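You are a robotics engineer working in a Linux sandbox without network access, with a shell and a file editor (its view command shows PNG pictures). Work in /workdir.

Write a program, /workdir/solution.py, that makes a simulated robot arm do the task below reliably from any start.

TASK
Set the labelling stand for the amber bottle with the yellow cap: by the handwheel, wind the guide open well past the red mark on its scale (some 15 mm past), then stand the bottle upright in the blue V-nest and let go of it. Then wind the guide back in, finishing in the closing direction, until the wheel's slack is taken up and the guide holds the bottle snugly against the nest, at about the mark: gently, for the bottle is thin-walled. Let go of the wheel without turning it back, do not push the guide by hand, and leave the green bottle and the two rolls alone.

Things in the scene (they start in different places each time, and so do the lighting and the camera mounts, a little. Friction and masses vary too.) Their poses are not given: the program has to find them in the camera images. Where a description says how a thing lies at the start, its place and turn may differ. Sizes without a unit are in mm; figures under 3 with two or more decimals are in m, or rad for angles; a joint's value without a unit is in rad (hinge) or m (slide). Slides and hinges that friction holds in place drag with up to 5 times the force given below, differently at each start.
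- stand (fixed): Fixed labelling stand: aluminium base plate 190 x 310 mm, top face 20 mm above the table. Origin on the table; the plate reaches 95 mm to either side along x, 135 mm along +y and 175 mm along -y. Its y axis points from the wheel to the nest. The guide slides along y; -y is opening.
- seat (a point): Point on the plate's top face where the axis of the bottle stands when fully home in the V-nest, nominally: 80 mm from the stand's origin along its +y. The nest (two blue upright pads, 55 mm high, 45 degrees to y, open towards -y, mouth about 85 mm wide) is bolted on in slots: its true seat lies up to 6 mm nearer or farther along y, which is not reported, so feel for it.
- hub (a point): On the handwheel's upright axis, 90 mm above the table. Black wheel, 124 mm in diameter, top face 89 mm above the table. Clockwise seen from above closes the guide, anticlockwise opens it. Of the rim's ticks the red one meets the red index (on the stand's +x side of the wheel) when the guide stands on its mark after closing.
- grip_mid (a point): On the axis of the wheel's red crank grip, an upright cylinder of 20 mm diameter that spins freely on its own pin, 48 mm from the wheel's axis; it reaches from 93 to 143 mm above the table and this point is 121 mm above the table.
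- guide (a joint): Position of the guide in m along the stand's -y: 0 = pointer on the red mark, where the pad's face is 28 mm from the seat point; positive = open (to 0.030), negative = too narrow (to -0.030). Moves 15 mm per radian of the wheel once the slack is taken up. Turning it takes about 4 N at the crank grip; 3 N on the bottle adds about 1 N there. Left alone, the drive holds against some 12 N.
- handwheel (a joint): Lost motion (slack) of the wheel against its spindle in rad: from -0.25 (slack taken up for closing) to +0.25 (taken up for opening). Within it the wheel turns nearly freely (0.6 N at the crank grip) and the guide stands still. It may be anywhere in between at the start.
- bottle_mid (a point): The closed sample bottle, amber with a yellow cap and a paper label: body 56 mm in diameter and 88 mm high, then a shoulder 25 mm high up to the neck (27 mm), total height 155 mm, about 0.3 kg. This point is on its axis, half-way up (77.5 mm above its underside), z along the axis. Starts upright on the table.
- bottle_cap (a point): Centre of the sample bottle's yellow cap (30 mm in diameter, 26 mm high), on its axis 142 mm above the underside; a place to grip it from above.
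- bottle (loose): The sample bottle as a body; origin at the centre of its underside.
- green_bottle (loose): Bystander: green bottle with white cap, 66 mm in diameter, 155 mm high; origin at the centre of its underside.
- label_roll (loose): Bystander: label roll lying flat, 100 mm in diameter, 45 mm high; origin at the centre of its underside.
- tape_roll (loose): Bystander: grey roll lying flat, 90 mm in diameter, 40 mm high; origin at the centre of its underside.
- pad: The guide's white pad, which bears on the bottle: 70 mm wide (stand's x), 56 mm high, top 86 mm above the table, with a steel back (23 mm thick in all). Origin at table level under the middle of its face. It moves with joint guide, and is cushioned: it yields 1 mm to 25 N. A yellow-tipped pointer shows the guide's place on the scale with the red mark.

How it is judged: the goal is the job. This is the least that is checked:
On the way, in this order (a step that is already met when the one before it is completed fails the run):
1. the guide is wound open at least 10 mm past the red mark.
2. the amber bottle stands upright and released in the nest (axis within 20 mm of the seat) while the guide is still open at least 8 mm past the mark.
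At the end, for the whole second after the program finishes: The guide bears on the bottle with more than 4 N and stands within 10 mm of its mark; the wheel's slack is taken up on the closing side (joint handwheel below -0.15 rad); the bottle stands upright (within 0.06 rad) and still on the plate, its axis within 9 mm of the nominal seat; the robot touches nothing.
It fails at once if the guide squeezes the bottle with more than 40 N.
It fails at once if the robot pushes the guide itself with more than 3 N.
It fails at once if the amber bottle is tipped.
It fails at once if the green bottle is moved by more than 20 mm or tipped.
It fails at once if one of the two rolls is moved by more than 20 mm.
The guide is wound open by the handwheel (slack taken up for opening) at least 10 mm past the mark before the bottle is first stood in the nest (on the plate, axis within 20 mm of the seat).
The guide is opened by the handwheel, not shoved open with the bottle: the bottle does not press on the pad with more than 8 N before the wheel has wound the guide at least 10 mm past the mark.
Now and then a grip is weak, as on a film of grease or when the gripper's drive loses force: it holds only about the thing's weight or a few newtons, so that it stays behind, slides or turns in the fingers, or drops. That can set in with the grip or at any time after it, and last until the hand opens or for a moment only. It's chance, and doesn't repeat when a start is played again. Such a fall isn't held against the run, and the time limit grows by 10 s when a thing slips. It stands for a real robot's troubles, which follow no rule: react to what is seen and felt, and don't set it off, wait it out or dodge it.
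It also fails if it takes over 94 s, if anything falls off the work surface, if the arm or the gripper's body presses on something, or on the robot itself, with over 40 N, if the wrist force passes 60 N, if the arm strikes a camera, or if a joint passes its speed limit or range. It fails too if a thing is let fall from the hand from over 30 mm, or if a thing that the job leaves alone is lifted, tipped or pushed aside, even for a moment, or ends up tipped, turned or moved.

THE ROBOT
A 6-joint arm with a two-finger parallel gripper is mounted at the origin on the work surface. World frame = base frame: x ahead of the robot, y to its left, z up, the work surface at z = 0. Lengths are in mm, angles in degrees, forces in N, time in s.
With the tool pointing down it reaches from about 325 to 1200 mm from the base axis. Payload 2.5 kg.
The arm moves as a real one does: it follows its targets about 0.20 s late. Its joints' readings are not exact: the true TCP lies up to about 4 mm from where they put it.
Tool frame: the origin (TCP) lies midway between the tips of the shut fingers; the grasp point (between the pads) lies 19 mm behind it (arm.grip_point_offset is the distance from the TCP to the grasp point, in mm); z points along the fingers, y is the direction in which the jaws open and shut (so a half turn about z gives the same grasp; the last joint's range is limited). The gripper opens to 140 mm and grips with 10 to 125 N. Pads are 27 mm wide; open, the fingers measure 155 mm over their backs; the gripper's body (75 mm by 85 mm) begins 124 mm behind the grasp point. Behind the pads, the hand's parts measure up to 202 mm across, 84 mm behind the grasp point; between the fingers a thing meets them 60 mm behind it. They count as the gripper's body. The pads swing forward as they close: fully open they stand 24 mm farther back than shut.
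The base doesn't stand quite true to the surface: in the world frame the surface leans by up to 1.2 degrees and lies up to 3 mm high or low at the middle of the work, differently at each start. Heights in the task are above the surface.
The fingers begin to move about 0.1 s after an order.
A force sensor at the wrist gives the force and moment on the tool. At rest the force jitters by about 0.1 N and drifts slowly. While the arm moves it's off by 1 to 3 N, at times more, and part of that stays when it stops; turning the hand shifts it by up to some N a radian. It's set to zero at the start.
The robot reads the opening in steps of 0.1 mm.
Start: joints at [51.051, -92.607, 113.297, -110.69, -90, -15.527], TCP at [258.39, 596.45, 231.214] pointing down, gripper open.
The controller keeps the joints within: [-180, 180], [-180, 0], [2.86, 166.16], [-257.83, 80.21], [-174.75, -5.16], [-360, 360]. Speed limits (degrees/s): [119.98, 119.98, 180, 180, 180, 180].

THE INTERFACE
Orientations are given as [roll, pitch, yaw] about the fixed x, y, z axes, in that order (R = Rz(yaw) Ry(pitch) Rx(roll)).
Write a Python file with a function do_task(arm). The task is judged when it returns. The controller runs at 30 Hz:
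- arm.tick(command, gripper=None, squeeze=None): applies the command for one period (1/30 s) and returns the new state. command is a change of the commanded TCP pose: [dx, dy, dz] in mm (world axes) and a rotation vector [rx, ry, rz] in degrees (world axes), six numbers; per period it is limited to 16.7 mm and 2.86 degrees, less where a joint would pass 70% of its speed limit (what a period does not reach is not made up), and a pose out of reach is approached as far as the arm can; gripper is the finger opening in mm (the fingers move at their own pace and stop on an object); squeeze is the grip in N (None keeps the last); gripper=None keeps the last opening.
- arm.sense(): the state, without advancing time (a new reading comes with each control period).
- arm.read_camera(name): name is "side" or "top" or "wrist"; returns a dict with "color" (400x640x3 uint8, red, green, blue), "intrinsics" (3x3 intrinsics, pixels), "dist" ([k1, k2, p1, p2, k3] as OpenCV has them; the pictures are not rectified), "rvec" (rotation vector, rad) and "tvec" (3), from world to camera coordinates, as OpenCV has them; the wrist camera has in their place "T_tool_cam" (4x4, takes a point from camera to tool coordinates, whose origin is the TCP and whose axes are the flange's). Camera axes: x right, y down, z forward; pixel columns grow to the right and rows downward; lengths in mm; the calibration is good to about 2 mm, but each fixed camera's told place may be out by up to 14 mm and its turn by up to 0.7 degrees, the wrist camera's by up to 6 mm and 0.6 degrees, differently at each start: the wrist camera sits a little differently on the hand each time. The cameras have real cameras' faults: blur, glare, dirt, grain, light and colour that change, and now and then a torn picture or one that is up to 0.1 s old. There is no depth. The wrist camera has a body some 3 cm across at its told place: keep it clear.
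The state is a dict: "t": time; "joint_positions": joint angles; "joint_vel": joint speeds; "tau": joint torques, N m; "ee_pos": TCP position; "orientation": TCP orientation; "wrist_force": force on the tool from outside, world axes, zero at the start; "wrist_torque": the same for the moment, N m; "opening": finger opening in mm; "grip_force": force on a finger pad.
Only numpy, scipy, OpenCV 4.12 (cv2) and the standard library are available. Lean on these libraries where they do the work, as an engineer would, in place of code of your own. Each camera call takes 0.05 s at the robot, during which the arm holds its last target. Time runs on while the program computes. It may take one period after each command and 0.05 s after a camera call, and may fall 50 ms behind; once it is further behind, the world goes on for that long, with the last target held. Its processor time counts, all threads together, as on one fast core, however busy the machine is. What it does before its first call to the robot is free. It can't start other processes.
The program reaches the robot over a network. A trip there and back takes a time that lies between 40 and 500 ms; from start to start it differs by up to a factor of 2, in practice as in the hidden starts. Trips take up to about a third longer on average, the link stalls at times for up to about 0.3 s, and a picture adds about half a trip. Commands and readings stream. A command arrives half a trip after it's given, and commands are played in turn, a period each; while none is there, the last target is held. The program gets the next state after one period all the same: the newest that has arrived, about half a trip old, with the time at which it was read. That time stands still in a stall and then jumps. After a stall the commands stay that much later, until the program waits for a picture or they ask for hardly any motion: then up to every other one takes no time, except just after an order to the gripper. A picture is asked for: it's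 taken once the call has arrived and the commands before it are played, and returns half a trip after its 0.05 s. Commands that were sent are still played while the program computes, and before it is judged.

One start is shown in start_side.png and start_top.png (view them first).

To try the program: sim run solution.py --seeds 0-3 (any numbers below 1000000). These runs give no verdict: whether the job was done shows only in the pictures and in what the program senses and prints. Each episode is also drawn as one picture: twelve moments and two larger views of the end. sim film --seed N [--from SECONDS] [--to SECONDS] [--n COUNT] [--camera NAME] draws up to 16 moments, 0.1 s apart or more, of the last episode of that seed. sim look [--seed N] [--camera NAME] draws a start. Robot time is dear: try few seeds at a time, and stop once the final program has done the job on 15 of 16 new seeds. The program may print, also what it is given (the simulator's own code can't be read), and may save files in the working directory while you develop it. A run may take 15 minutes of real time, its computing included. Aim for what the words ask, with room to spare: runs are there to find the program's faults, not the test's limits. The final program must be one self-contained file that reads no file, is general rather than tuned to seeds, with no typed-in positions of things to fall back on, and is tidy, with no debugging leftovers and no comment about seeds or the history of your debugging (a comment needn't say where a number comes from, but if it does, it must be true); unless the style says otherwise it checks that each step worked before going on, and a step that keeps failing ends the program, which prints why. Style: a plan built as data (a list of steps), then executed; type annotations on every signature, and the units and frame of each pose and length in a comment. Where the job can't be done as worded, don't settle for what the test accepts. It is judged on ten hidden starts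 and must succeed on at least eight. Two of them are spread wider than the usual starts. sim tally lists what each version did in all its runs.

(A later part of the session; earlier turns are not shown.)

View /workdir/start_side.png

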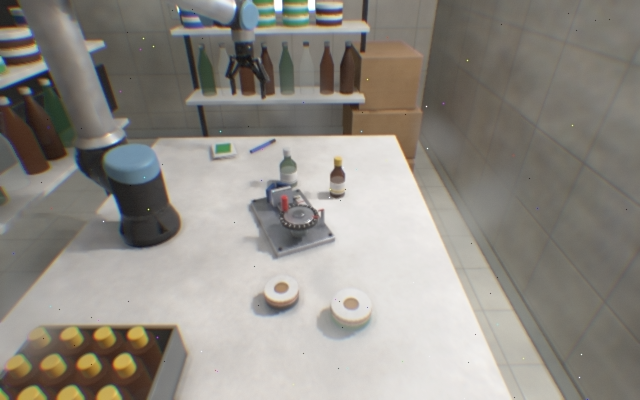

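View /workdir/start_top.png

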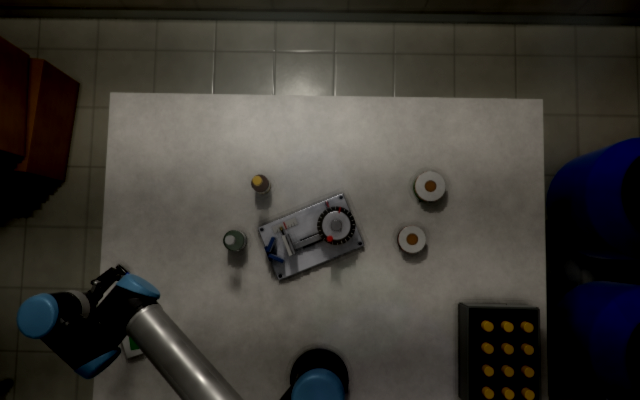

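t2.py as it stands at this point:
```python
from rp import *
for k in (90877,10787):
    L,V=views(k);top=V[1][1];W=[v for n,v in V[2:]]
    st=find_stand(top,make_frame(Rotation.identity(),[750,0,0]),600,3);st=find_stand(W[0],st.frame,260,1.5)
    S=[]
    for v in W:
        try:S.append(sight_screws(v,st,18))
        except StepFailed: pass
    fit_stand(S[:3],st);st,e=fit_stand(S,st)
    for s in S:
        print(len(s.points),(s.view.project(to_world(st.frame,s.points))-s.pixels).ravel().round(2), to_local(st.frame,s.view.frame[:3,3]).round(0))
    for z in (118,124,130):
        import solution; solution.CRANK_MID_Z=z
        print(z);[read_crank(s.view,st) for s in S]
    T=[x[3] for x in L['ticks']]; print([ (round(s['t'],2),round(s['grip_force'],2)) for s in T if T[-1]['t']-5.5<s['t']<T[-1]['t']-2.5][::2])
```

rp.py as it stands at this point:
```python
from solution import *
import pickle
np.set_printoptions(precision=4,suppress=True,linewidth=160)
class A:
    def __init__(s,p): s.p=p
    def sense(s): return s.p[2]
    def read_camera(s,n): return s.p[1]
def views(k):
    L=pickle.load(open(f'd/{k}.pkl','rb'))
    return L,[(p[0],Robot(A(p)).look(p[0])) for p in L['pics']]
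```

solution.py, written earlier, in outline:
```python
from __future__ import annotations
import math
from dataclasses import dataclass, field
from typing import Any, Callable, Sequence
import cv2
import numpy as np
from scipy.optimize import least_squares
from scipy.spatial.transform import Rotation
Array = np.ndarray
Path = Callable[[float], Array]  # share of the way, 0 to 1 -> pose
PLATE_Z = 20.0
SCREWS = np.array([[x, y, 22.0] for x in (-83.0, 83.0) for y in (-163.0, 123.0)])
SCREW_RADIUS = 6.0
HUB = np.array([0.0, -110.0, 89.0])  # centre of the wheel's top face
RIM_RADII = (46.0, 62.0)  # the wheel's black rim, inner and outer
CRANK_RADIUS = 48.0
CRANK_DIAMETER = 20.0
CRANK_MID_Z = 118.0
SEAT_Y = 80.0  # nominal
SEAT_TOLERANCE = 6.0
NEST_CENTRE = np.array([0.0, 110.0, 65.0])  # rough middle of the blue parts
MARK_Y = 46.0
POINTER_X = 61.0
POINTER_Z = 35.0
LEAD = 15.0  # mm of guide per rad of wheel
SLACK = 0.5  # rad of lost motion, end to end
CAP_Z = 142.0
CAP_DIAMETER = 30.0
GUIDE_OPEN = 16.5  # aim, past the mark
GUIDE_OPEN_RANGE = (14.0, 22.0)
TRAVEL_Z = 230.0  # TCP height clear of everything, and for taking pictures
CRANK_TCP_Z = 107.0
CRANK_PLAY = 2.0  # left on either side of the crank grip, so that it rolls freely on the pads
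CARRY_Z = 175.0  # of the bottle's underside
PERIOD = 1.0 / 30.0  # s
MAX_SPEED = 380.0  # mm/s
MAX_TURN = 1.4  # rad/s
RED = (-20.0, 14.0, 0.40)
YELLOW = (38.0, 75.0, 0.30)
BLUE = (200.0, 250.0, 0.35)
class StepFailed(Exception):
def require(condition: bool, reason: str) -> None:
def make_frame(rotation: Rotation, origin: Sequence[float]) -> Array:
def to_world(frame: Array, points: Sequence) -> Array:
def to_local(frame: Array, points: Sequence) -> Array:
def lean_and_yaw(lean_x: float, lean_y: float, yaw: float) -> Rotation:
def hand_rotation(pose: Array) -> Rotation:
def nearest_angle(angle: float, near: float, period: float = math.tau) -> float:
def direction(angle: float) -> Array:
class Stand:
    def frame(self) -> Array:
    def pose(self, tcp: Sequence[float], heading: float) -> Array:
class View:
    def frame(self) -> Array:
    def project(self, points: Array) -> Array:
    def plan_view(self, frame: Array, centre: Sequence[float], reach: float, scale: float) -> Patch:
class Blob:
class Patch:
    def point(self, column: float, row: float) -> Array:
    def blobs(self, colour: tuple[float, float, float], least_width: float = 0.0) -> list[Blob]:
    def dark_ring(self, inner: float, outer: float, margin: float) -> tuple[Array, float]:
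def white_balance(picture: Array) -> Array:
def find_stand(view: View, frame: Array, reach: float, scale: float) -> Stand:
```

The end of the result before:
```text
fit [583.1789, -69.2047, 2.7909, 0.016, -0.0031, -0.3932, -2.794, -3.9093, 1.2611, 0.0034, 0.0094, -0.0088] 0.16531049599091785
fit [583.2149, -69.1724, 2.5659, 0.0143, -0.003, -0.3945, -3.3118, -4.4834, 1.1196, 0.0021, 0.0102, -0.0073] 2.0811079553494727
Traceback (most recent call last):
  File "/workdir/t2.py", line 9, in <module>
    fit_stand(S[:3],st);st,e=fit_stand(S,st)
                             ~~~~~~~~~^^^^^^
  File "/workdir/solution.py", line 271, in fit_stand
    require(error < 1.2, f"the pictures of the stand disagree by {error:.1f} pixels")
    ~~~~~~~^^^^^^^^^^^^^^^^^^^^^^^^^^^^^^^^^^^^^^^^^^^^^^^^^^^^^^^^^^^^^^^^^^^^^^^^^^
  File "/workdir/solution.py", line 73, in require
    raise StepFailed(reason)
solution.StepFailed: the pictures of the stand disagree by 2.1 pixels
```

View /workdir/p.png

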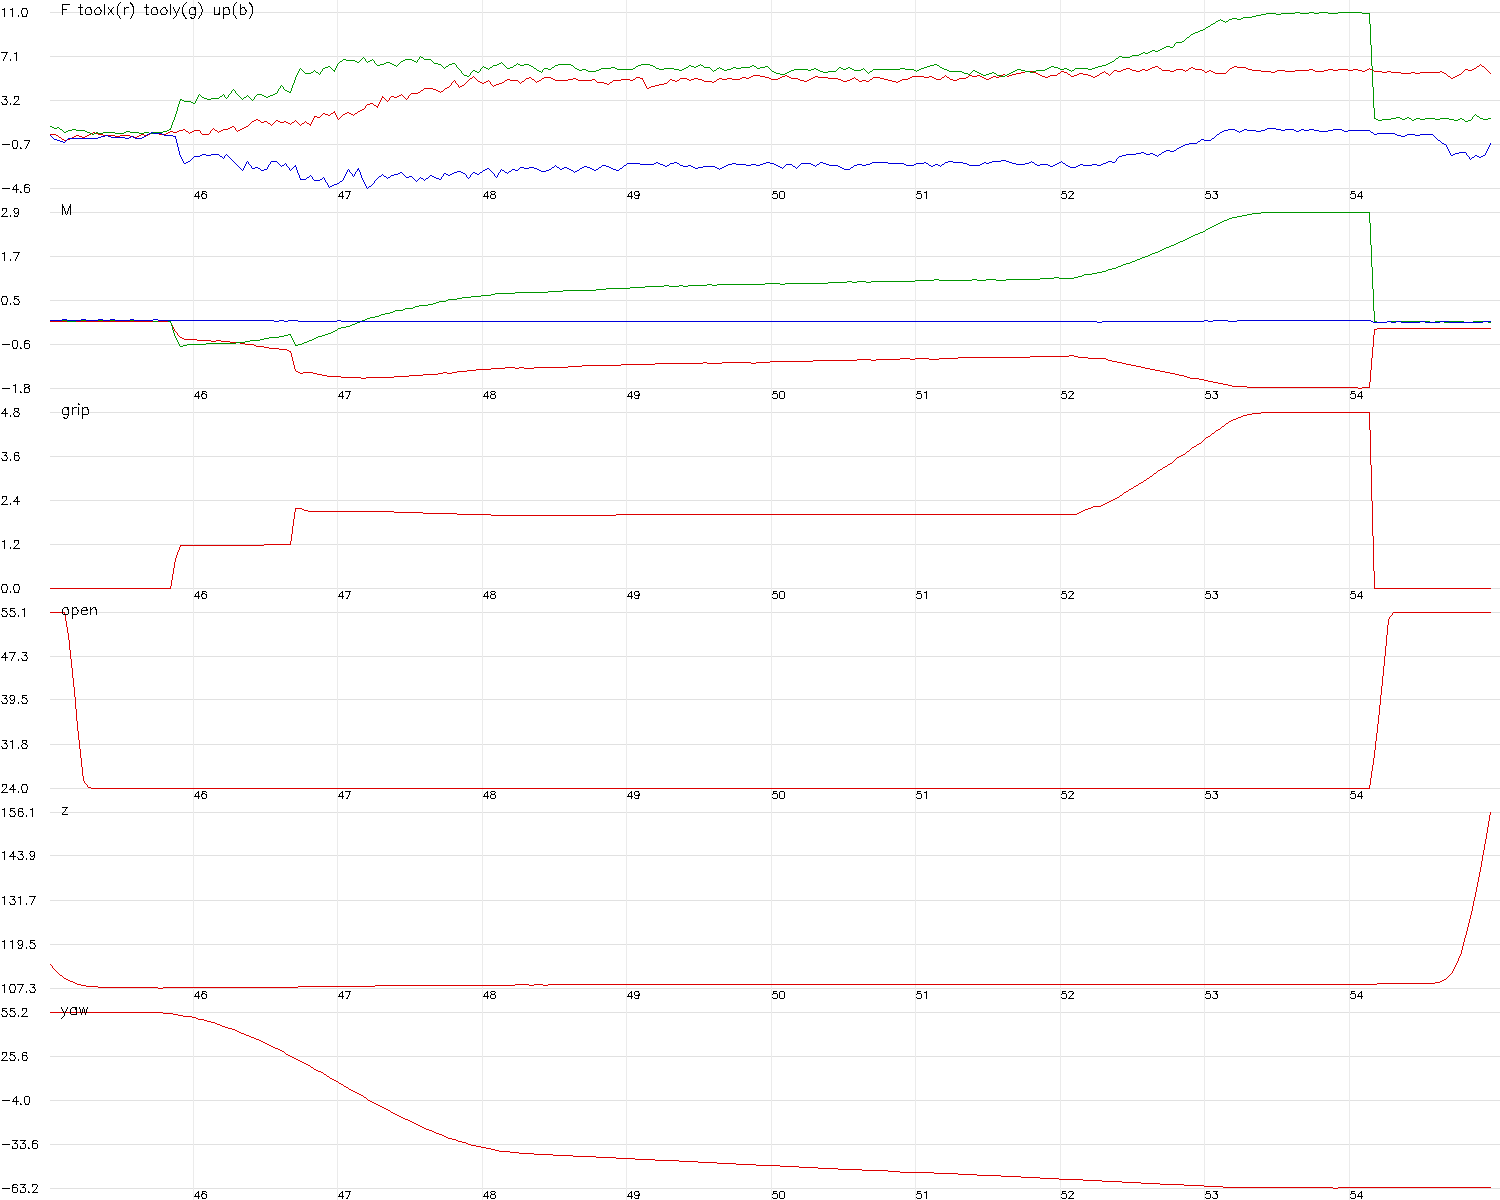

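```bash
cd /workdir; sed -i 's/^for k in/import solution; solution.require=lambda c,r: None if c or "disagree" in r else (_ for _ in ()).throw(StepFailed(r))\nfor k in/' t2.py; python3 t2.py
```

```text
fit [583.1789, -69.2047, 2.7909, 0.016, -0.0031, -0.3932, -2.794, -3.9093, 1.2611, 0.0034, 0.0094, -0.0088] 0.16531049599091785
fit [583.2149, -69.1724, 2.5659, 0.0143, -0.003, -0.3945, -3.3118, -4.4834, 1.1196, 0.0021, 0.0102, -0.0073] 2.0811079553494727
4 [ 0.33 -0.01 -0.04 -0.02  0.05  0.03 -0.4  -0.06] [ -0. -16. 449.]
4 [-0.3  -0.12 -0.33 -0.13  0.13 -0.28  0.   -0.02] [ 14.  47. 451.]
4 [-0.08  0.07  0.06  0.14  0.24 -0.01  0.23  0.34] [ 13. -73. 453.]
4 [ 0.05 -0.03 -0.01  0.1   0.33 -0.06  0.3   0.11] [  9. -27. 452.]
3 [-3.91 14.72 -0.19  0.   -0.07  0.12] [ 75.  52. 445.]
4 [-0.33 -0.24 -0.34 -0.01  0.13 -0.41  0.07 -0.18] [  4.  63. 452.]
4 [-0.02  0.   -0.1   0.07  0.39 -0.1   0.31  0.02] [  9.  -7. 452.]
118
crank 46.54439081264161 2.19088738218693 308.21
crank 44.156182889863885 2.239713257185828 351.81999999999994
crank 49.684349843936424 2.146538294871319 292.03999999999996
crank 54.50158906140745 -1.7758621423414802 391.0199999999999
crank 50.84067278812942 -1.7841095916144571 795.7599999999999
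crank 50.82957639415018 -1.7757922970322573 751.1699999999998
crank 48.294439015306686 2.6657101669108765 300.36999999999995
124
crank 47.06851801571505 2.1683802033834083 295.96
crank 45.436112274821966 2.1994941909692227 332.71
crank 49.323114234218984 2.138733291489837 281.74999999999994
crank 52.01029543325171 -1.7780376990312001 375.8299999999999
crank 46.73057931819665 -1.7688126377683404 762.93
crank 46.981321697187646 -1.7890218355674348 723.2399999999999
crank 48.19222676183148 2.629266386844813 294.48999999999995
130
crank 47.71297535802769 2.149100595042346 283.71
crank 46.84959562467729 2.1587118190767085 326.34
crank 48.85298171686004 2.1267129056279797 270.47999999999996
crank 49.724074180158844 -1.7803308496607793 355.73999999999995
crank 42.611222260757565 -1.7492432722218283 734.0199999999999
crank 43.1147169358635 -1.8038667099804362 692.3699999999999
crank 48.030689697260826 2.593700715593949 283.71
[(51.04, 2.0), (51.11, 2.0), (51.17, 2.0), (51.24, 2.0), (51.31, 2.0), (51.38, 2.0), (51.44, 2.0), (51.5, 2.0), (51.57, 2.0), (51.63, 2.0), (51.71, 2.0), (51.77, 2.0), (51.84, 2.0), (51.91, 2.0), (51.98, 2.0), (52.04, 2.0), (52.11, 2.0), (52.17, 2.14), (52.23, 2.21), (52.31, 2.27), (52.38, 2.42), (52.44, 2.57), (52.51, 2.73), (52.58, 2.9), (52.64, 3.08), (52.71, 3.25), (52.77, 3.43), (52.84, 3.61), (52.91, 3.79), (52.98, 3.97), (53.04, 4.16), (53.11, 4.35), (53.17, 4.53), (53.24, 4.65), (53.31, 4.72), (53.37, 4.75), (53.43, 4.77), (53.51, 4.78), (53.58, 4.79), (53.64, 4.79), (53.7, 4.79), (53.77, 4.79), (53.83, 4.79), (53.91, 4.79), (53.97, 4.79)]
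fit [581.8372, 125.5721, 0.4421, -0.0006, 0.016, 0.0227, 2.2468, -2.926, -0.2549, 0.0033, 0.0069, -0.0088] 0.2321334354065459
fit [581.8233, 125.6224, 0.6235, -0.0007, 0.0163, 0.023, 2.1092, -2.8051, -0.4412, 0.0035, 0.0074, -0.009] 0.2449570298123811
4 [ 0.41 -0.04  0.07 -0.23 -0.05  0.21 -0.5   0.04] [-18.   4. 453.]
4 [-0.58  0.07 -0.21  0.04 -0.01 -0.35  0.07  0.05] [ 10.  36. 453.]
4 [-0.1   0.06 -0.3   0.32  0.19 -0.22  0.06  0.16] [  9. -84. 454.]
4 [-0.03 -0.07  0.1  -0.    0.1  -0.02  0.51  0.09] [  8. -32. 453.]
4 [-0.35 -0.01 -0.4   0.52  0.1  -0.39  0.13 -0.11] [  3.  58. 453.]
4 [-0.15  0.06 -0.09  0.29  0.33 -0.26  0.44 -0.08] [  8. -12. 453.]
118
crank 43.53837764290939 1.6950634710388004 333.68999999999994
crank 45.587402134405444 1.731678247672337 416.00999999999993
crank 49.992541407224934 1.7095474473101935 312.12999999999994
crank 52.176085609757024 -1.8043341114441216 459.61999999999995
crank 50.57019834924761 -1.7912896550313826 790.3699999999999
crank 51.06825123057919 3.04327219122966 340.05999999999995
124
crank 44.77338231217405 1.6979662853842894 318.98999999999995
crank 44.53085515417698 1.728995487632786 334.17999999999995
crank 49.501772705965365 1.703596643229786 301.84
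crank 50.1460054338006 -1.8093377777746578 441.97999999999996
crank 46.78460535871507 -1.804336393580877 754.1099999999999
crank 50.1614253774486 3.0099563357166277 324.86999999999995
130
crank 46.01323709167092 1.6969154633626415 308.69999999999993
crank 46.31140789621532 1.715415450414559 318.98999999999995
crank 49.16076933301263 1.697566417695157 292.03999999999996
crank 47.61348349259724 -1.814022776940038 427.7699999999999
crank 42.918595097369746 -1.8207907550907738 729.6099999999999
crank 49.45997078265505 2.974313269223351 314.09
[(47.38, 1.97), (47.44, 1.97), (47.5, 1.97), (47.58, 1.97), (47.64, 1.97), (47.7, 1.97), (47.77, 1.97), (47.84, 1.97), (47.91, 1.97), (47.98, 1.97), (48.03, 1.97), (48.1, 1.97), (48.17, 1.97), (48.23, 1.97), (48.31, 1.97), (48.38, 1.97), (48.43, 1.97), (48.5, 1.97), (48.58, 1.97), (48.64, 2.04), (48.7, 2.03), (48.77, 2.07), (48.84, 2.08), (48.9, 2.08), (48.97, 2.08), (49.04, 2.2), (49.1, 2.33), (49.17, 2.5), (49.24, 2.66), (49.31, 2.82), (49.37, 2.97), (49.43, 3.14), (49.51, 3.34), (49.57, 3.5), (49.64, 3.69), (49.71, 3.84), (49.77, 3.92), (49.83, 3.97), (49.91, 4.0), (49.97, 4.01), (50.03, 4.02), (50.11, 4.02), (50.17, 4.03), (50.23, 4.03), (50.31, 4.04)]
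```

```bash
cd /workdir; cat > t3.py <<'E'
from rp import *
L,V=views(90877);W=[v for n,v in V[2:]]
E=pickle.load(open('d/ex1.pkl','rb'));W2=[Robot(A(E[i])).look('wrist') for i in (5,7,9,11)]
print(W[0].intrinsics,W2[0].intrinsics)
st=Stand(np.array([583.1789, -69.2047, 2.7909, 0.016, -0.0031, -0.3932]));e=np.array([-2.794, -3.9093, 1.2611, 0.0034, 0.0094, -0.0088])
S=[]
for v in W+W2:
    v.mount_error=e
    try:S.append(sight_screws(v,st,5))
    except StepFailed: pass
K0=W[0].intrinsics.copy();D0=W[0].dist.copy()
def run(S,sk,sd,ss):
    def miss(u):
        o=[]
        for s in S:
            v=s.view;v.mount_error=u[6:12];K=K0.copy();K[0,0]+=u[12];K[1,1]+=u[13];K[0,2]+=u[14];K[1,2]+=u[15];v.intrinsics=K;v.dist=D0+u[16:21]
            P=s.points+np.array([u[21:].reshape(4,3)[np.argmin(np.abs(SCREWS-p).sum(1))] for p in s.points])
            o.append((v.project(to_world(Stand(u[:6]).frame,P))-s.pixels).ravel())
        return np.concatenate(o)
    f=lambda u:np.r_[miss(u)/.15,u[6:9]/3,u[9:12]/.005,u[12:16]/sk,u[16:21]/sd/np.array([1,1,.1,.1,1]),u[21:]/ss]
    u=least_squares(f,np.r_[st.place,e,np.zeros(21)],x_scale='jac').x;print(sk,sd,ss,miss(u).std(),u[:12],'\n   ',u[12:21],u[21:].round(2))
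for SS in (S,S[:3],S[-4:]):
  print(len(SS))
  for a in [(1e-3,1e-6,1e-3),(2,1e-6,1e-3),(1e-3,.02,1e-3),(1e-3,1e-6,.5),(2,.02,.5)]:run(SS,*a)
E
python3 t3.py
```

```text
[[393.47   0.   317.61]
 [  0.   392.87 196.28]
 [  0.     0.     1.  ]] [[393.47   0.   317.61]
 [  0.   392.87 196.28]
 [  0.     0.     1.  ]]
10
0.001 1e-06 0.001 0.20528652507498177 [583.1528 -68.9731   5.6886   0.0139  -0.0016  -0.3943  -3.5297  -3.8018  -1.9337   0.0019   0.0104  -0.0073] 
    [ 0. -0.  0. -0.  0. -0.  0. -0. -0.] [-0. -0.  0.  0. -0. -0. -0.  0. -0.  0.  0.  0.]
2 1e-06 0.001 0.17016660385859314 [583.1704 -69.0052   6.0372   0.013   -0.0025  -0.3938  -1.5552  -4.6162  -0.3342   0.0045   0.0116  -0.008 ] 
    [-1.6108 -1.4473  2.2237 -1.7579  0.      0.      0.     -0.      0.    ] [-0. -0.  0.  0. -0. -0. -0.  0. -0.  0.  0.  0.]
0.001 0.02 0.001 0.17125097572867218 [583.165  -68.9824   4.1586   0.0135  -0.0024  -0.394   -1.7771  -4.1549  -0.8872   0.0017   0.0062  -0.0081] 
    [-0.      0.      0.     -0.      0.0085 -0.0071  0.001  -0.0019 -0.0051] [-0. -0. -0.  0. -0.  0. -0. -0.  0.  0.  0. -0.]
0.001 1e-06 0.5 0.1791448566816526 [583.1652 -68.9813   5.1037   0.0136  -0.0016  -0.3943  -3.3055  -3.9446  -1.6039   0.0018   0.0099  -0.0075] 
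    [-0.  0.  0. -0.  0.  0.  0. -0.  0.] [-0.08 -0.26 -0.15  0.05 -0.08  0.15 -0.12  0.08  0.15  0.15  0.26 -0.15]
2 0.02 0.5 0.14534159844782438 [583.1792 -69.0265   5.9811   0.0138  -0.0017  -0.3939  -1.7405  -4.3966  -0.7657   0.0031   0.0054  -0.0083] 
    [-2.1871 -1.7183 -0.3231 -1.1223  0.0104 -0.0056  0.0014 -0.002  -0.0071] [-0.07 -0.27 -0.32 -0.01  0.01  0.32 -0.08 -0.04  0.32  0.16  0.3  -0.32]
3
0.001 1e-06 0.001 0.14867310005967346 [583.1484 -69.2181   4.9203   0.0167  -0.0029  -0.3925  -3.271   -3.6219  -0.7899   0.003    0.0105  -0.0092] 
    [ 0. -0.  0. -0.  0.  0.  0. -0.  0.] [-0. -0.  0.  0. -0. -0. -0.  0. -0.  0.  0.  0.]
2 1e-06 0.001 0.10808868711670468 [583.162  -69.2018   4.646    0.0167  -0.0027  -0.3929  -0.4009  -2.2319  -0.4897   0.0027   0.0109  -0.0091] 
    [-0.0214 -0.5584  2.8473  1.3985  0.      0.     -0.     -0.      0.    ] [-0. -0.  0.  0. -0. -0. -0.  0. -0.  0.  0.  0.]
0.001 0.02 0.001 0.11035566607680067 [583.1697 -69.1922   4.6242   0.0161  -0.0029  -0.3929  -1.2093  -3.7085  -0.8135   0.0028   0.0052  -0.0094] 
    [ 0.     -0.      0.      0.      0.0052 -0.0041  0.0006 -0.0022 -0.003 ] [ 0. -0.  0.  0. -0. -0. -0.  0. -0.  0.  0.  0.]
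0.001 1e-06 0.5 0.07989468211481948 [583.1448 -69.2252   5.4392   0.0174  -0.002   -0.3925  -3.1152  -3.6762  -0.803    0.0029   0.0101  -0.0093] 
    [ 0. -0.  0.  0.  0. -0. -0. -0. -0.] [ 0.06  0.06  0.02  0.22 -0.33 -0.02 -0.21  0.27 -0.02 -0.06  0.    0.02]
2 0.02 0.5 0.07973975738457309 [583.1881 -69.1312   5.016    0.014   -0.0008  -0.3927  -1.9959  -2.3349  -0.5102   0.003    0.007   -0.0092] 
    [ 0.2049 -0.7    -0.0439  1.1727 -0.0006 -0.0021 -0.0006 -0.0017 -0.0012] [ 0.13  0.19 -0.01  0.   -0.29  0.01 -0.18  0.24  0.01  0.06 -0.14 -0.01]
4
0.001 1e-06 0.001 0.09093372322581252 [582.357  -69.3524   4.2482   0.0134   0.0009  -0.4036  -2.4399  -3.3574  -0.738    0.0032   0.0073   0.0012] 
    [-0.  0. -0. -0.  0.  0. -0. -0.  0.] [-0. -0.  0.  0. -0.  0. -0.  0. -0. -0.  0. -0.]
2 1e-06 0.001 0.08338461104680575 [582.376  -69.3218   4.9725   0.0146   0.0018  -0.4028  -2.5271  -3.6699  -0.8072   0.0038   0.0069   0.0006] 
    [-0.5746 -0.3407 -0.2369 -0.5977  0.      0.     -0.     -0.      0.    ] [-0. -0. -0.  0. -0.  0.  0. -0.  0. -0.  0. -0.]
0.001 0.02 0.001 0.08551744963615927 [582.3903 -69.2961   3.7734   0.0138   0.001   -0.4032  -2.4268  -3.3739  -0.7418   0.0034   0.0073   0.0009] 
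    [-0.      0.     -0.     -0.      0.0074 -0.0058  0.0002  0.0001 -0.0036] [-0. -0.  0.  0. -0. -0. -0. -0. -0. -0.  0. -0.]
0.001 1e-06 0.5 0.05683859741303801 [582.3685 -69.3501   3.9967   0.0143   0.0012  -0.4034  -2.3218  -3.4633  -0.7615   0.0031   0.0071   0.0011] 
    [-0.  0. -0. -0. -0. -0.  0. -0. -0.] [-0.11 -0.15 -0.    0.06 -0.03  0.   -0.    0.    0.    0.04  0.18 -0.  ]
2 0.02 0.5 0.04306311101791647 [582.3567 -69.3181   4.9563   0.0171   0.0032  -0.4027  -2.3635  -3.6163  -0.7958   0.0022   0.0047   0.0004] 
    [-0.7575 -0.4557 -0.9215 -0.0081 -0.0014 -0.0011  0.0006 -0.001  -0.0006] [-0.12 -0.13  0.    0.06 -0.07  0.   -0.    0.   -0.    0.06  0.21  0.  ]
```

```bash
cd /workdir; mkdir -p tops; time (for s in $(seq 100 147); do f=$(sim look --seed $s --camera top | sed 's/picture: //'); mv $f tops/$s.png; done)
cat > t4.py <<'E'
from rp import *
import glob
L,V=views(90877);p=L['pics'][1];out=[]
GREEN=(85.,175.,.12)
for f in sorted(glob.glob('tops/*.png')):
    c=dict(p[1]);c['color']=cv2.imread(f)[...,::-1];v=Robot(A((0,c,p[2]))).look('top')
    im=np.clip(v.image[...,::-1]*170,0,255).astype('u1').copy()
    fr=make_frame(Rotation.identity(),[750,0,0])
    sc=v.plan_view(fr,[0,0,89],600,3).dark_ring(46,62,6)[1]
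    try:
        st=find_stand(v,fr,600,3)
        for q in v.project(to_world(st.frame,SCREWS)):cv2.circle(im,tuple(q.astype(int)),3,(0,0,255),1)
        caps=find_caps(v,st.frame,np.array([0,80,0.]),550,3)
        cv2.circle(im,tuple(v.project(to_world(st.frame,caps[:1]))[0].astype(int)),14,(0,255,255),1)
        G=[b for b in v.plan_view(st.frame,[0,200,100],350,3).blobs(GREEN) if b.area>300]
        for b in G:cv2.circle(im,tuple(v.project(to_world(st.frame,[b.centre]))[0].astype(int)),16,(0,255,0),1)
        print(f,round(sc,2),st.place[[0,1,5]].round(2),len(caps),caps[0][:2].round(),[(b.centre[:2].round().tolist(),int(b.area)) for b in G])
    except Exception as e: print(f,sc,repr(e))
    im=im[110:310,170:490].copy();cv2.putText(im,f[5:8],(2,12),0,.4,(255,0,0));out.append(im)
cv2.imwrite('m.png',np.vstack([np.hstack(out[i:i+6]) for i in range(0,48,6)]))
E
python3 t4.py
```

View /workdir/m.png

```text
tops/100.png 0.72 [602.61   6.85  -0.62] 4 [-76. 132.] [([-312.0, 168.0], 1971)]
tops/101.png 0.77 [639.66 -35.09  -0.05] 4 [-11. 342.] [([-155.0, 305.0], 2376)]
tops/102.png 0.72 [471.58 -77.64  -0.16] 3 [  8. 360.] [([-84.0, 369.0], 2790), ([165.0, -145.0], 423)]
tops/103.png 0.78 [ 493.73 -122.65    0.14] 19 [-36. 418.] []
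tops/104.png 0.75 [631.68 -16.49  -0.26] 1 [-20. 270.] [([-218.0, 195.0], 675)]
tops/105.png 0.74 [597.28 -12.94   0.11] 4 [-77. 313.] [([13.0, 263.0], 1872), ([-30.0, -20.0], 720), ([-69.0, -138.0], 666)]
tops/106.png 0.62 [661.7   51.92  -0.08] 9 [-150.  110.] [([-229.0, 210.0], 2070)]
tops/107.png 0.76 [520.71   0.36   0.58] 8 [210. 120.] [([69.0, 231.0], 2898)]
tops/108.png 0.75 [ 564.98 -119.45   -0.42] 4 [-60. 281.] [([-217.0, 275.0], 2277), ([-75.0, -127.0], 1665)]
tops/109.png 0.76 [534.73 -84.68   0.13] 7 [118. 351.] [([-58.0, 347.0], 2259)]
tops/110.png 0.67 [524.68 -28.82  -0.18] 4 [-23. 213.] [([-122.0, 300.0], 1395)]
tops/111.png 0.66 [ 451.47 -120.73   -0.22] 9 [ 18. 155.] [([63.0, 451.0], 909)]
tops/112.png 0.56 [601.24 -60.44  -0.64] 3 [-136.  288.] [([-346.0, 198.0], 594)]
tops/113.png 0.72 [501.05  63.05   0.54] 2 [182. 232.] [([82.0, 211.0], 2313)]
tops/114.png 0.42 [ 564.67 -136.86    0.02] 20 [ -15. -202.] []
tops/115.png 0.65 [527.55 -98.58  -0.2 ] 5 [ 15. 332.] [([-151.0, 383.0], 2475), ([-103.0, -120.0], 1044), ([-95.0, -79.0], 729), ([-101.0, -24.0], 441)]
tops/116.png 0.75 [563.37   4.02   0.02] 1 [ 13. 199.] [([-133.0, 204.0], 1485)]
tops/117.png 0.64 [471.82  61.78   0.42] 3 [-11. 294.] [([193.0, 214.0], 4617), ([-24.0, 142.0], 2592), ([-37.0, 334.0], 1989), ([-297.0, 535.0], 1611), ([-96.0, -60.0], 810)]
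tops/118.png 0.75 [572.83 140.47  -0.21] 1 [-26. 246.] [([-205.0, 158.0], 1953)]
tops/119.png 0.81 [591.04  41.87  -0.25] 1 [-31. 277.] [([-266.0, 203.0], 2610)]
tops/120.png 0.74 [512.15 -85.04  -0.2 ] 15 [ 99. 336.] [([-159.0, 342.0], 3132), ([339.0, 532.0], 612), ([344.0, 483.0], 441)]
tops/121.png 0.52 [ 626.08 -123.94    0.29] 4 [ 75. 384.] [([148.0, 378.0], 2520), ([-250.0, -119.0], 468)]
tops/122.png 0.64 [548.35  -1.9   -0.19] 1 [ 19. 282.] [([-178.0, 294.0], 2043), ([-14.0, -13.0], 1287), ([-1.0, -112.0], 864), ([-42.0, 32.0], 549), ([-81.0, -117.0], 531)]
tops/123.png 0.7 [614.21  34.26  -0.14] 1 [-125.  272.] [([-55.0, 190.0], 5409), ([-101.0, 4.0], 2007), ([-170.0, 232.0], 1935), ([53.0, -113.0], 342)]
tops/124.png 0.74 [563.73 -37.17   0.43] 2 [188. 177.] [([-36.0, 299.0], 2709)]
tops/125.png 0.71 [531.73  91.25  -0.23] 2 [-44. 285.] [([-100.0, 190.0], 1539)]
tops/126.png 0.71 [651.57  99.37   0.48] 1 [-150.  142.] [([8.0, 219.0], 2412)]
tops/127.png 0.64 [620.31 -62.1    0.53] 1 [130. 357.] [([-62.0, -61.0], 1656), ([344.0, -131.0], 333)]
tops/128.png 0.77 [655.72 -74.54  -0.25] 1 [-62. 233.] [([-253.0, 268.0], 2223), ([81.0, -61.0], 756), ([16.0, 133.0], 702), ([-47.0, -126.0], 504)]
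tops/129.png 0.6402968168258667 StepFailed('the blue nest is not in the picture')
tops/130.png 0.72 [515.05 -19.99   0.27] 5 [ 93. 226.] [([160.0, 278.0], 774)]
tops/131.png 0.77 [606.98 -21.52  -0.41] 3 [-95. 321.] [([257.0, 363.0], 29736), ([-246.0, 266.0], 2565), ([342.0, 332.0], 621), ([310.0, 297.0], 477), ([307.0, 250.0], 441), ([232.0, 358.0], 369)]
tops/132.png 0.74 [460.77   1.29  -0.04] 1 [133. 234.] [([-21.0, 263.0], 2016)]
tops/133.png 0.54 [ 509.35 -251.1    -0.71] 5 [331. 349.] [([89.0, 31.0], 3213), ([-276.0, 412.0], 2592), ([186.0, -67.0], 432)]
tops/134.png 0.7 [503.14  -0.42   0.26] 6 [-73. 284.] [([204.0, 206.0], 4275), ([-4.0, 150.0], 1665), ([-62.0, 324.0], 1062), ([55.0, 141.0], 513), ([-247.0, 538.0], 477), ([-71.0, 135.0], 396), ([-39.0, -55.0], 324)]
tops/135.png 0.82 [445.25 -46.96  -0.01] 1 [226. 261.] [([-38.0, 304.0], 2520)]
tops/136.png 0.81 [507.8  -24.67   0.22] 6 [213. 318.] [([49.0, 249.0], 2655)]
tops/137.png 0.71 [ 441.66 -137.7     0.15] 13 [ 71. 556.] [([217.0, 416.0], 2448)]
tops/138.png 0.76 [493.15 -44.85  -0.01] 5 [-105.  329.] [([127.0, 326.0], 3087)]
tops/139.png 0.69 [642.61 -86.2   -0.5 ] 5 [ -65. -172.] [([-317.0, 217.0], 828)]
tops/140.png 0.74 [511.13  20.83  -0.23] 2 [ 72. 243.] [([-48.0, -63.0], 4500), ([-79.0, 260.0], 2610), ([-94.0, -4.0], 405), ([-4.0, 86.0], 387)]
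tops/141.png 0.84 [508.19 -46.13  -0.56] 1 [-81. 212.] [([-204.0, 249.0], 1998)]
tops/142.png 0.77 [ 483.12 -113.34    0.42] 9 [224. 380.] [([-40.0, 18.0], 19359), ([141.0, 414.0], 4194), ([-16.0, -103.0], 1377), ([68.0, -137.0], 1125)]
tops/143.png 0.72 [620.86 -17.58  -0.32] 1 [-161.  351.] [([274.0, 331.0], 72324), ([-310.0, 202.0], 2754), ([-68.0, -5.0], 2358), ([-72.0, 101.0], 954), ([-79.0, -140.0], 540), ([-37.0, -118.0], 495), ([59.0, -65.0], 396), ([16.0, 42.0], 396), ([7.0, -138.0], 342), ([69.0, 81.0], 306)]
tops/144.png 0.78 [ 582.82 -145.51   -0.52] 7 [-217.  273.] [([-208.0, 371.0], 2565)]
tops/145.png 0.76 [ 674.62 -139.92   -0.44] 1 [-299.  406.] []
tops/146.png 0.71 [467.45 -70.1   -0.31] 1 [-14. 459.] [([-90.0, 312.0], 2007)]
tops/147.png 0.74 [673.52 -38.12  -0.4 ] 1 [-267.  208.] [([-336.0, 170.0], 1458)]

real	1m56.690s
user	0m1.445s
sys	0m0.406s
```

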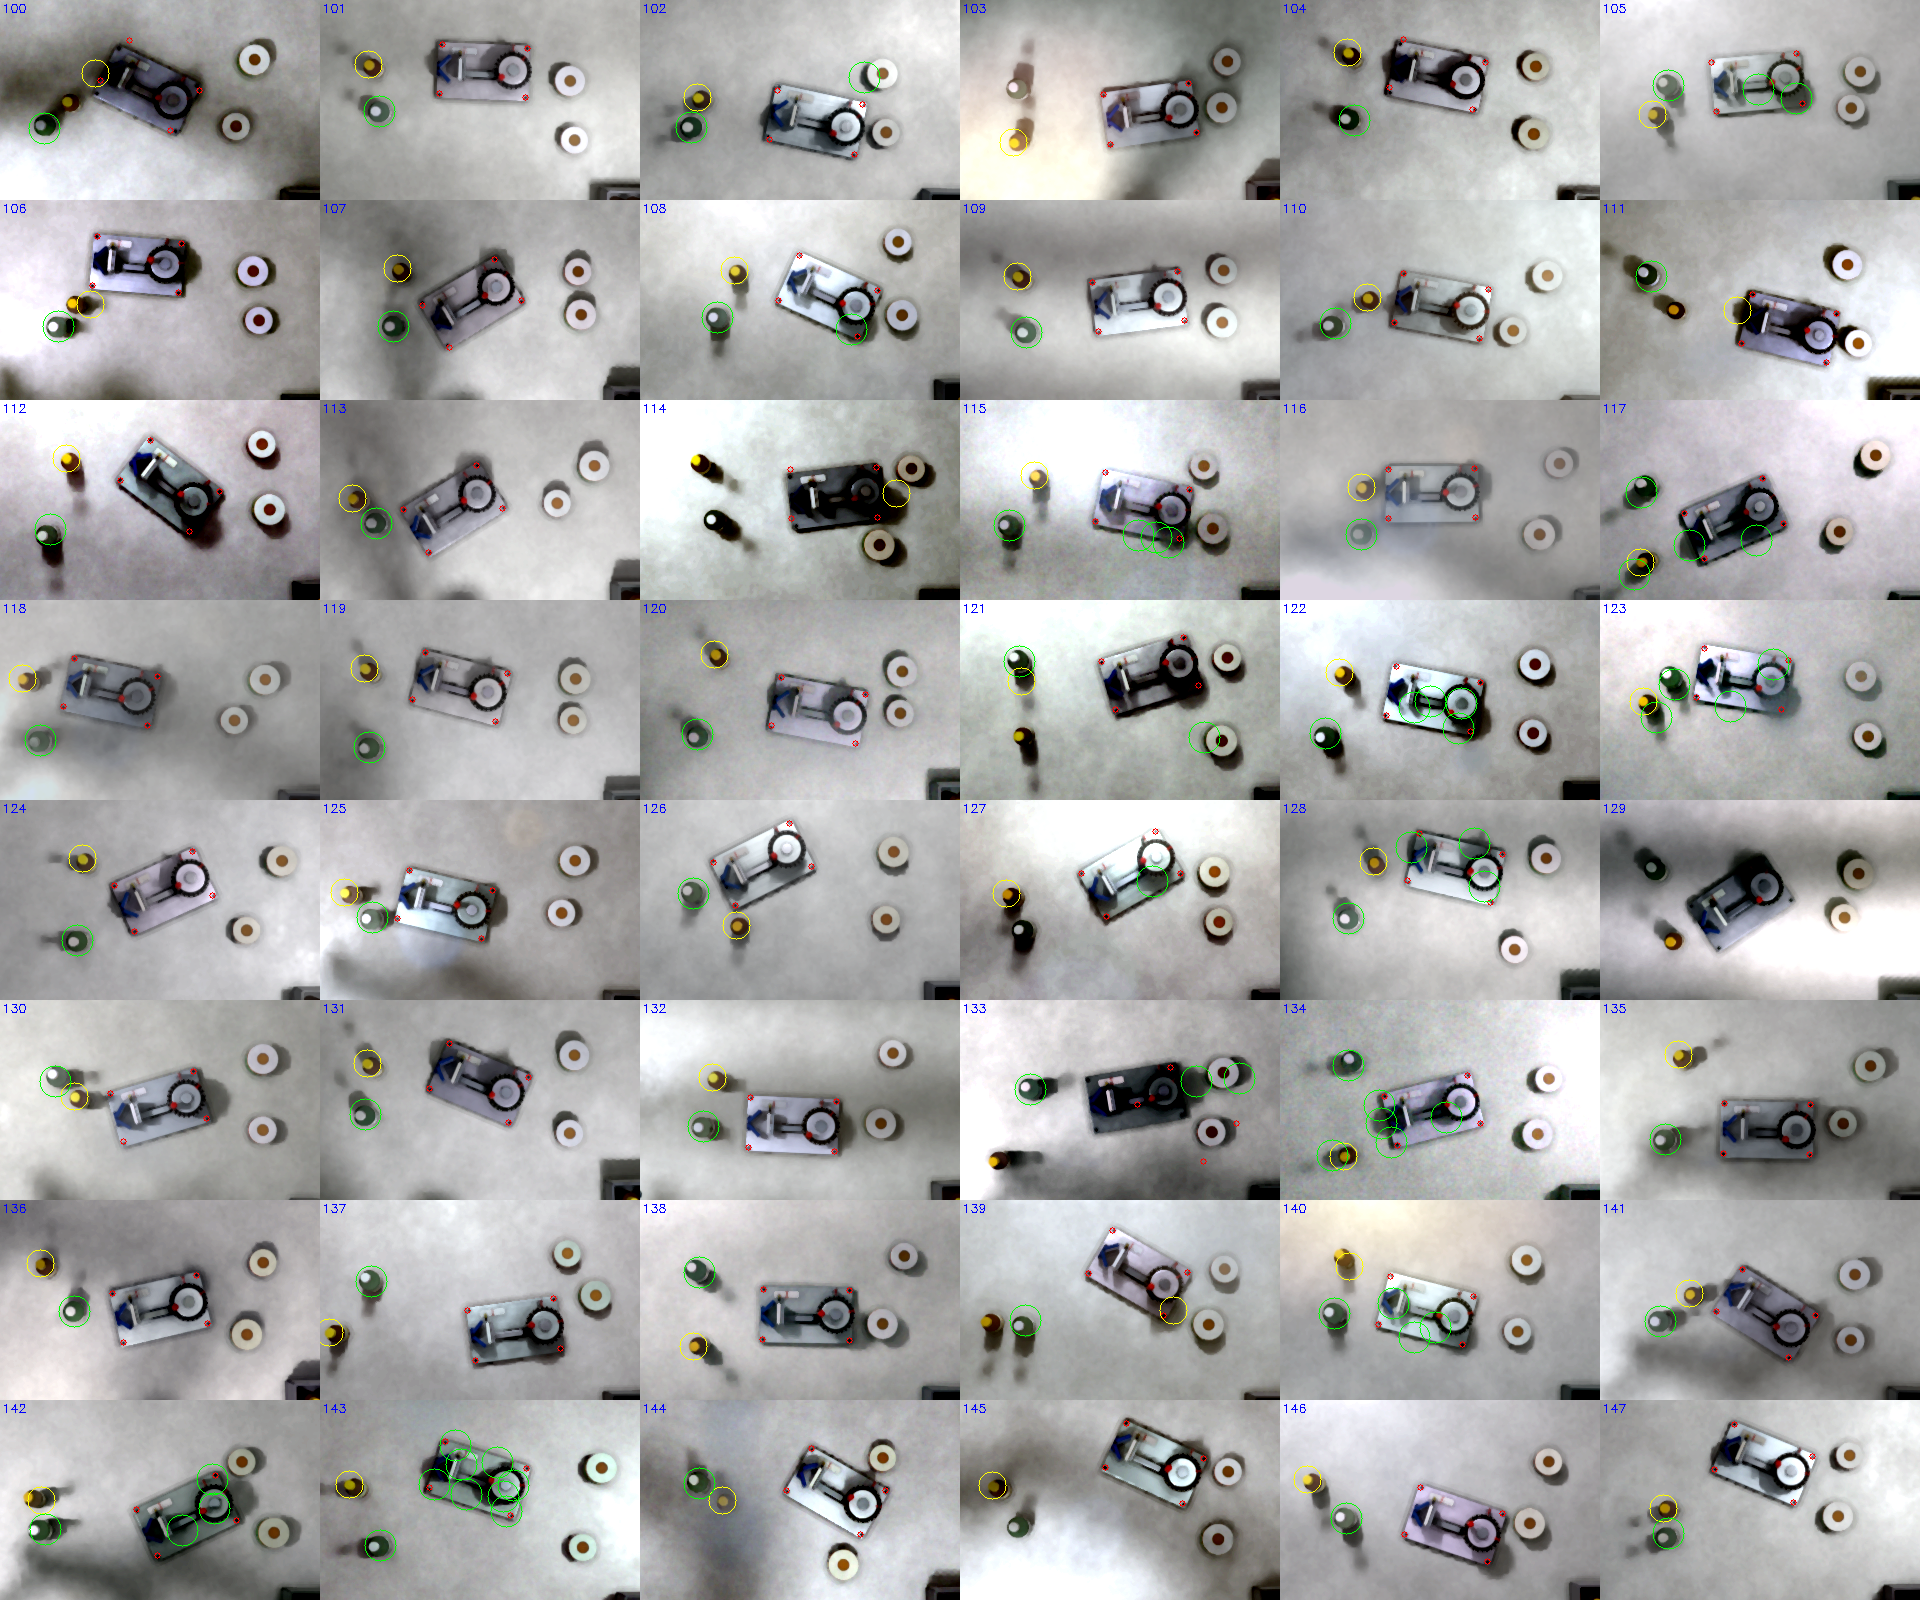

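```bash
cd /workdir; for s in 114 133 129; do for c in side wrist; do f=$(sim look --seed $s --camera $c | sed 's/picture: //'); mv $f d/${s}_$c.png; done; done; python3 -c "
import cv2,numpy as np
cv2.imwrite('m.png',np.vstack([np.hstack([cv2.imread(f) for f in (f'tops/{s}.png',f'd/{s}_side.png',f'd/{s}_wrist.png')]) for s in (114,133,129)]))"
```

View /workdir/m.png

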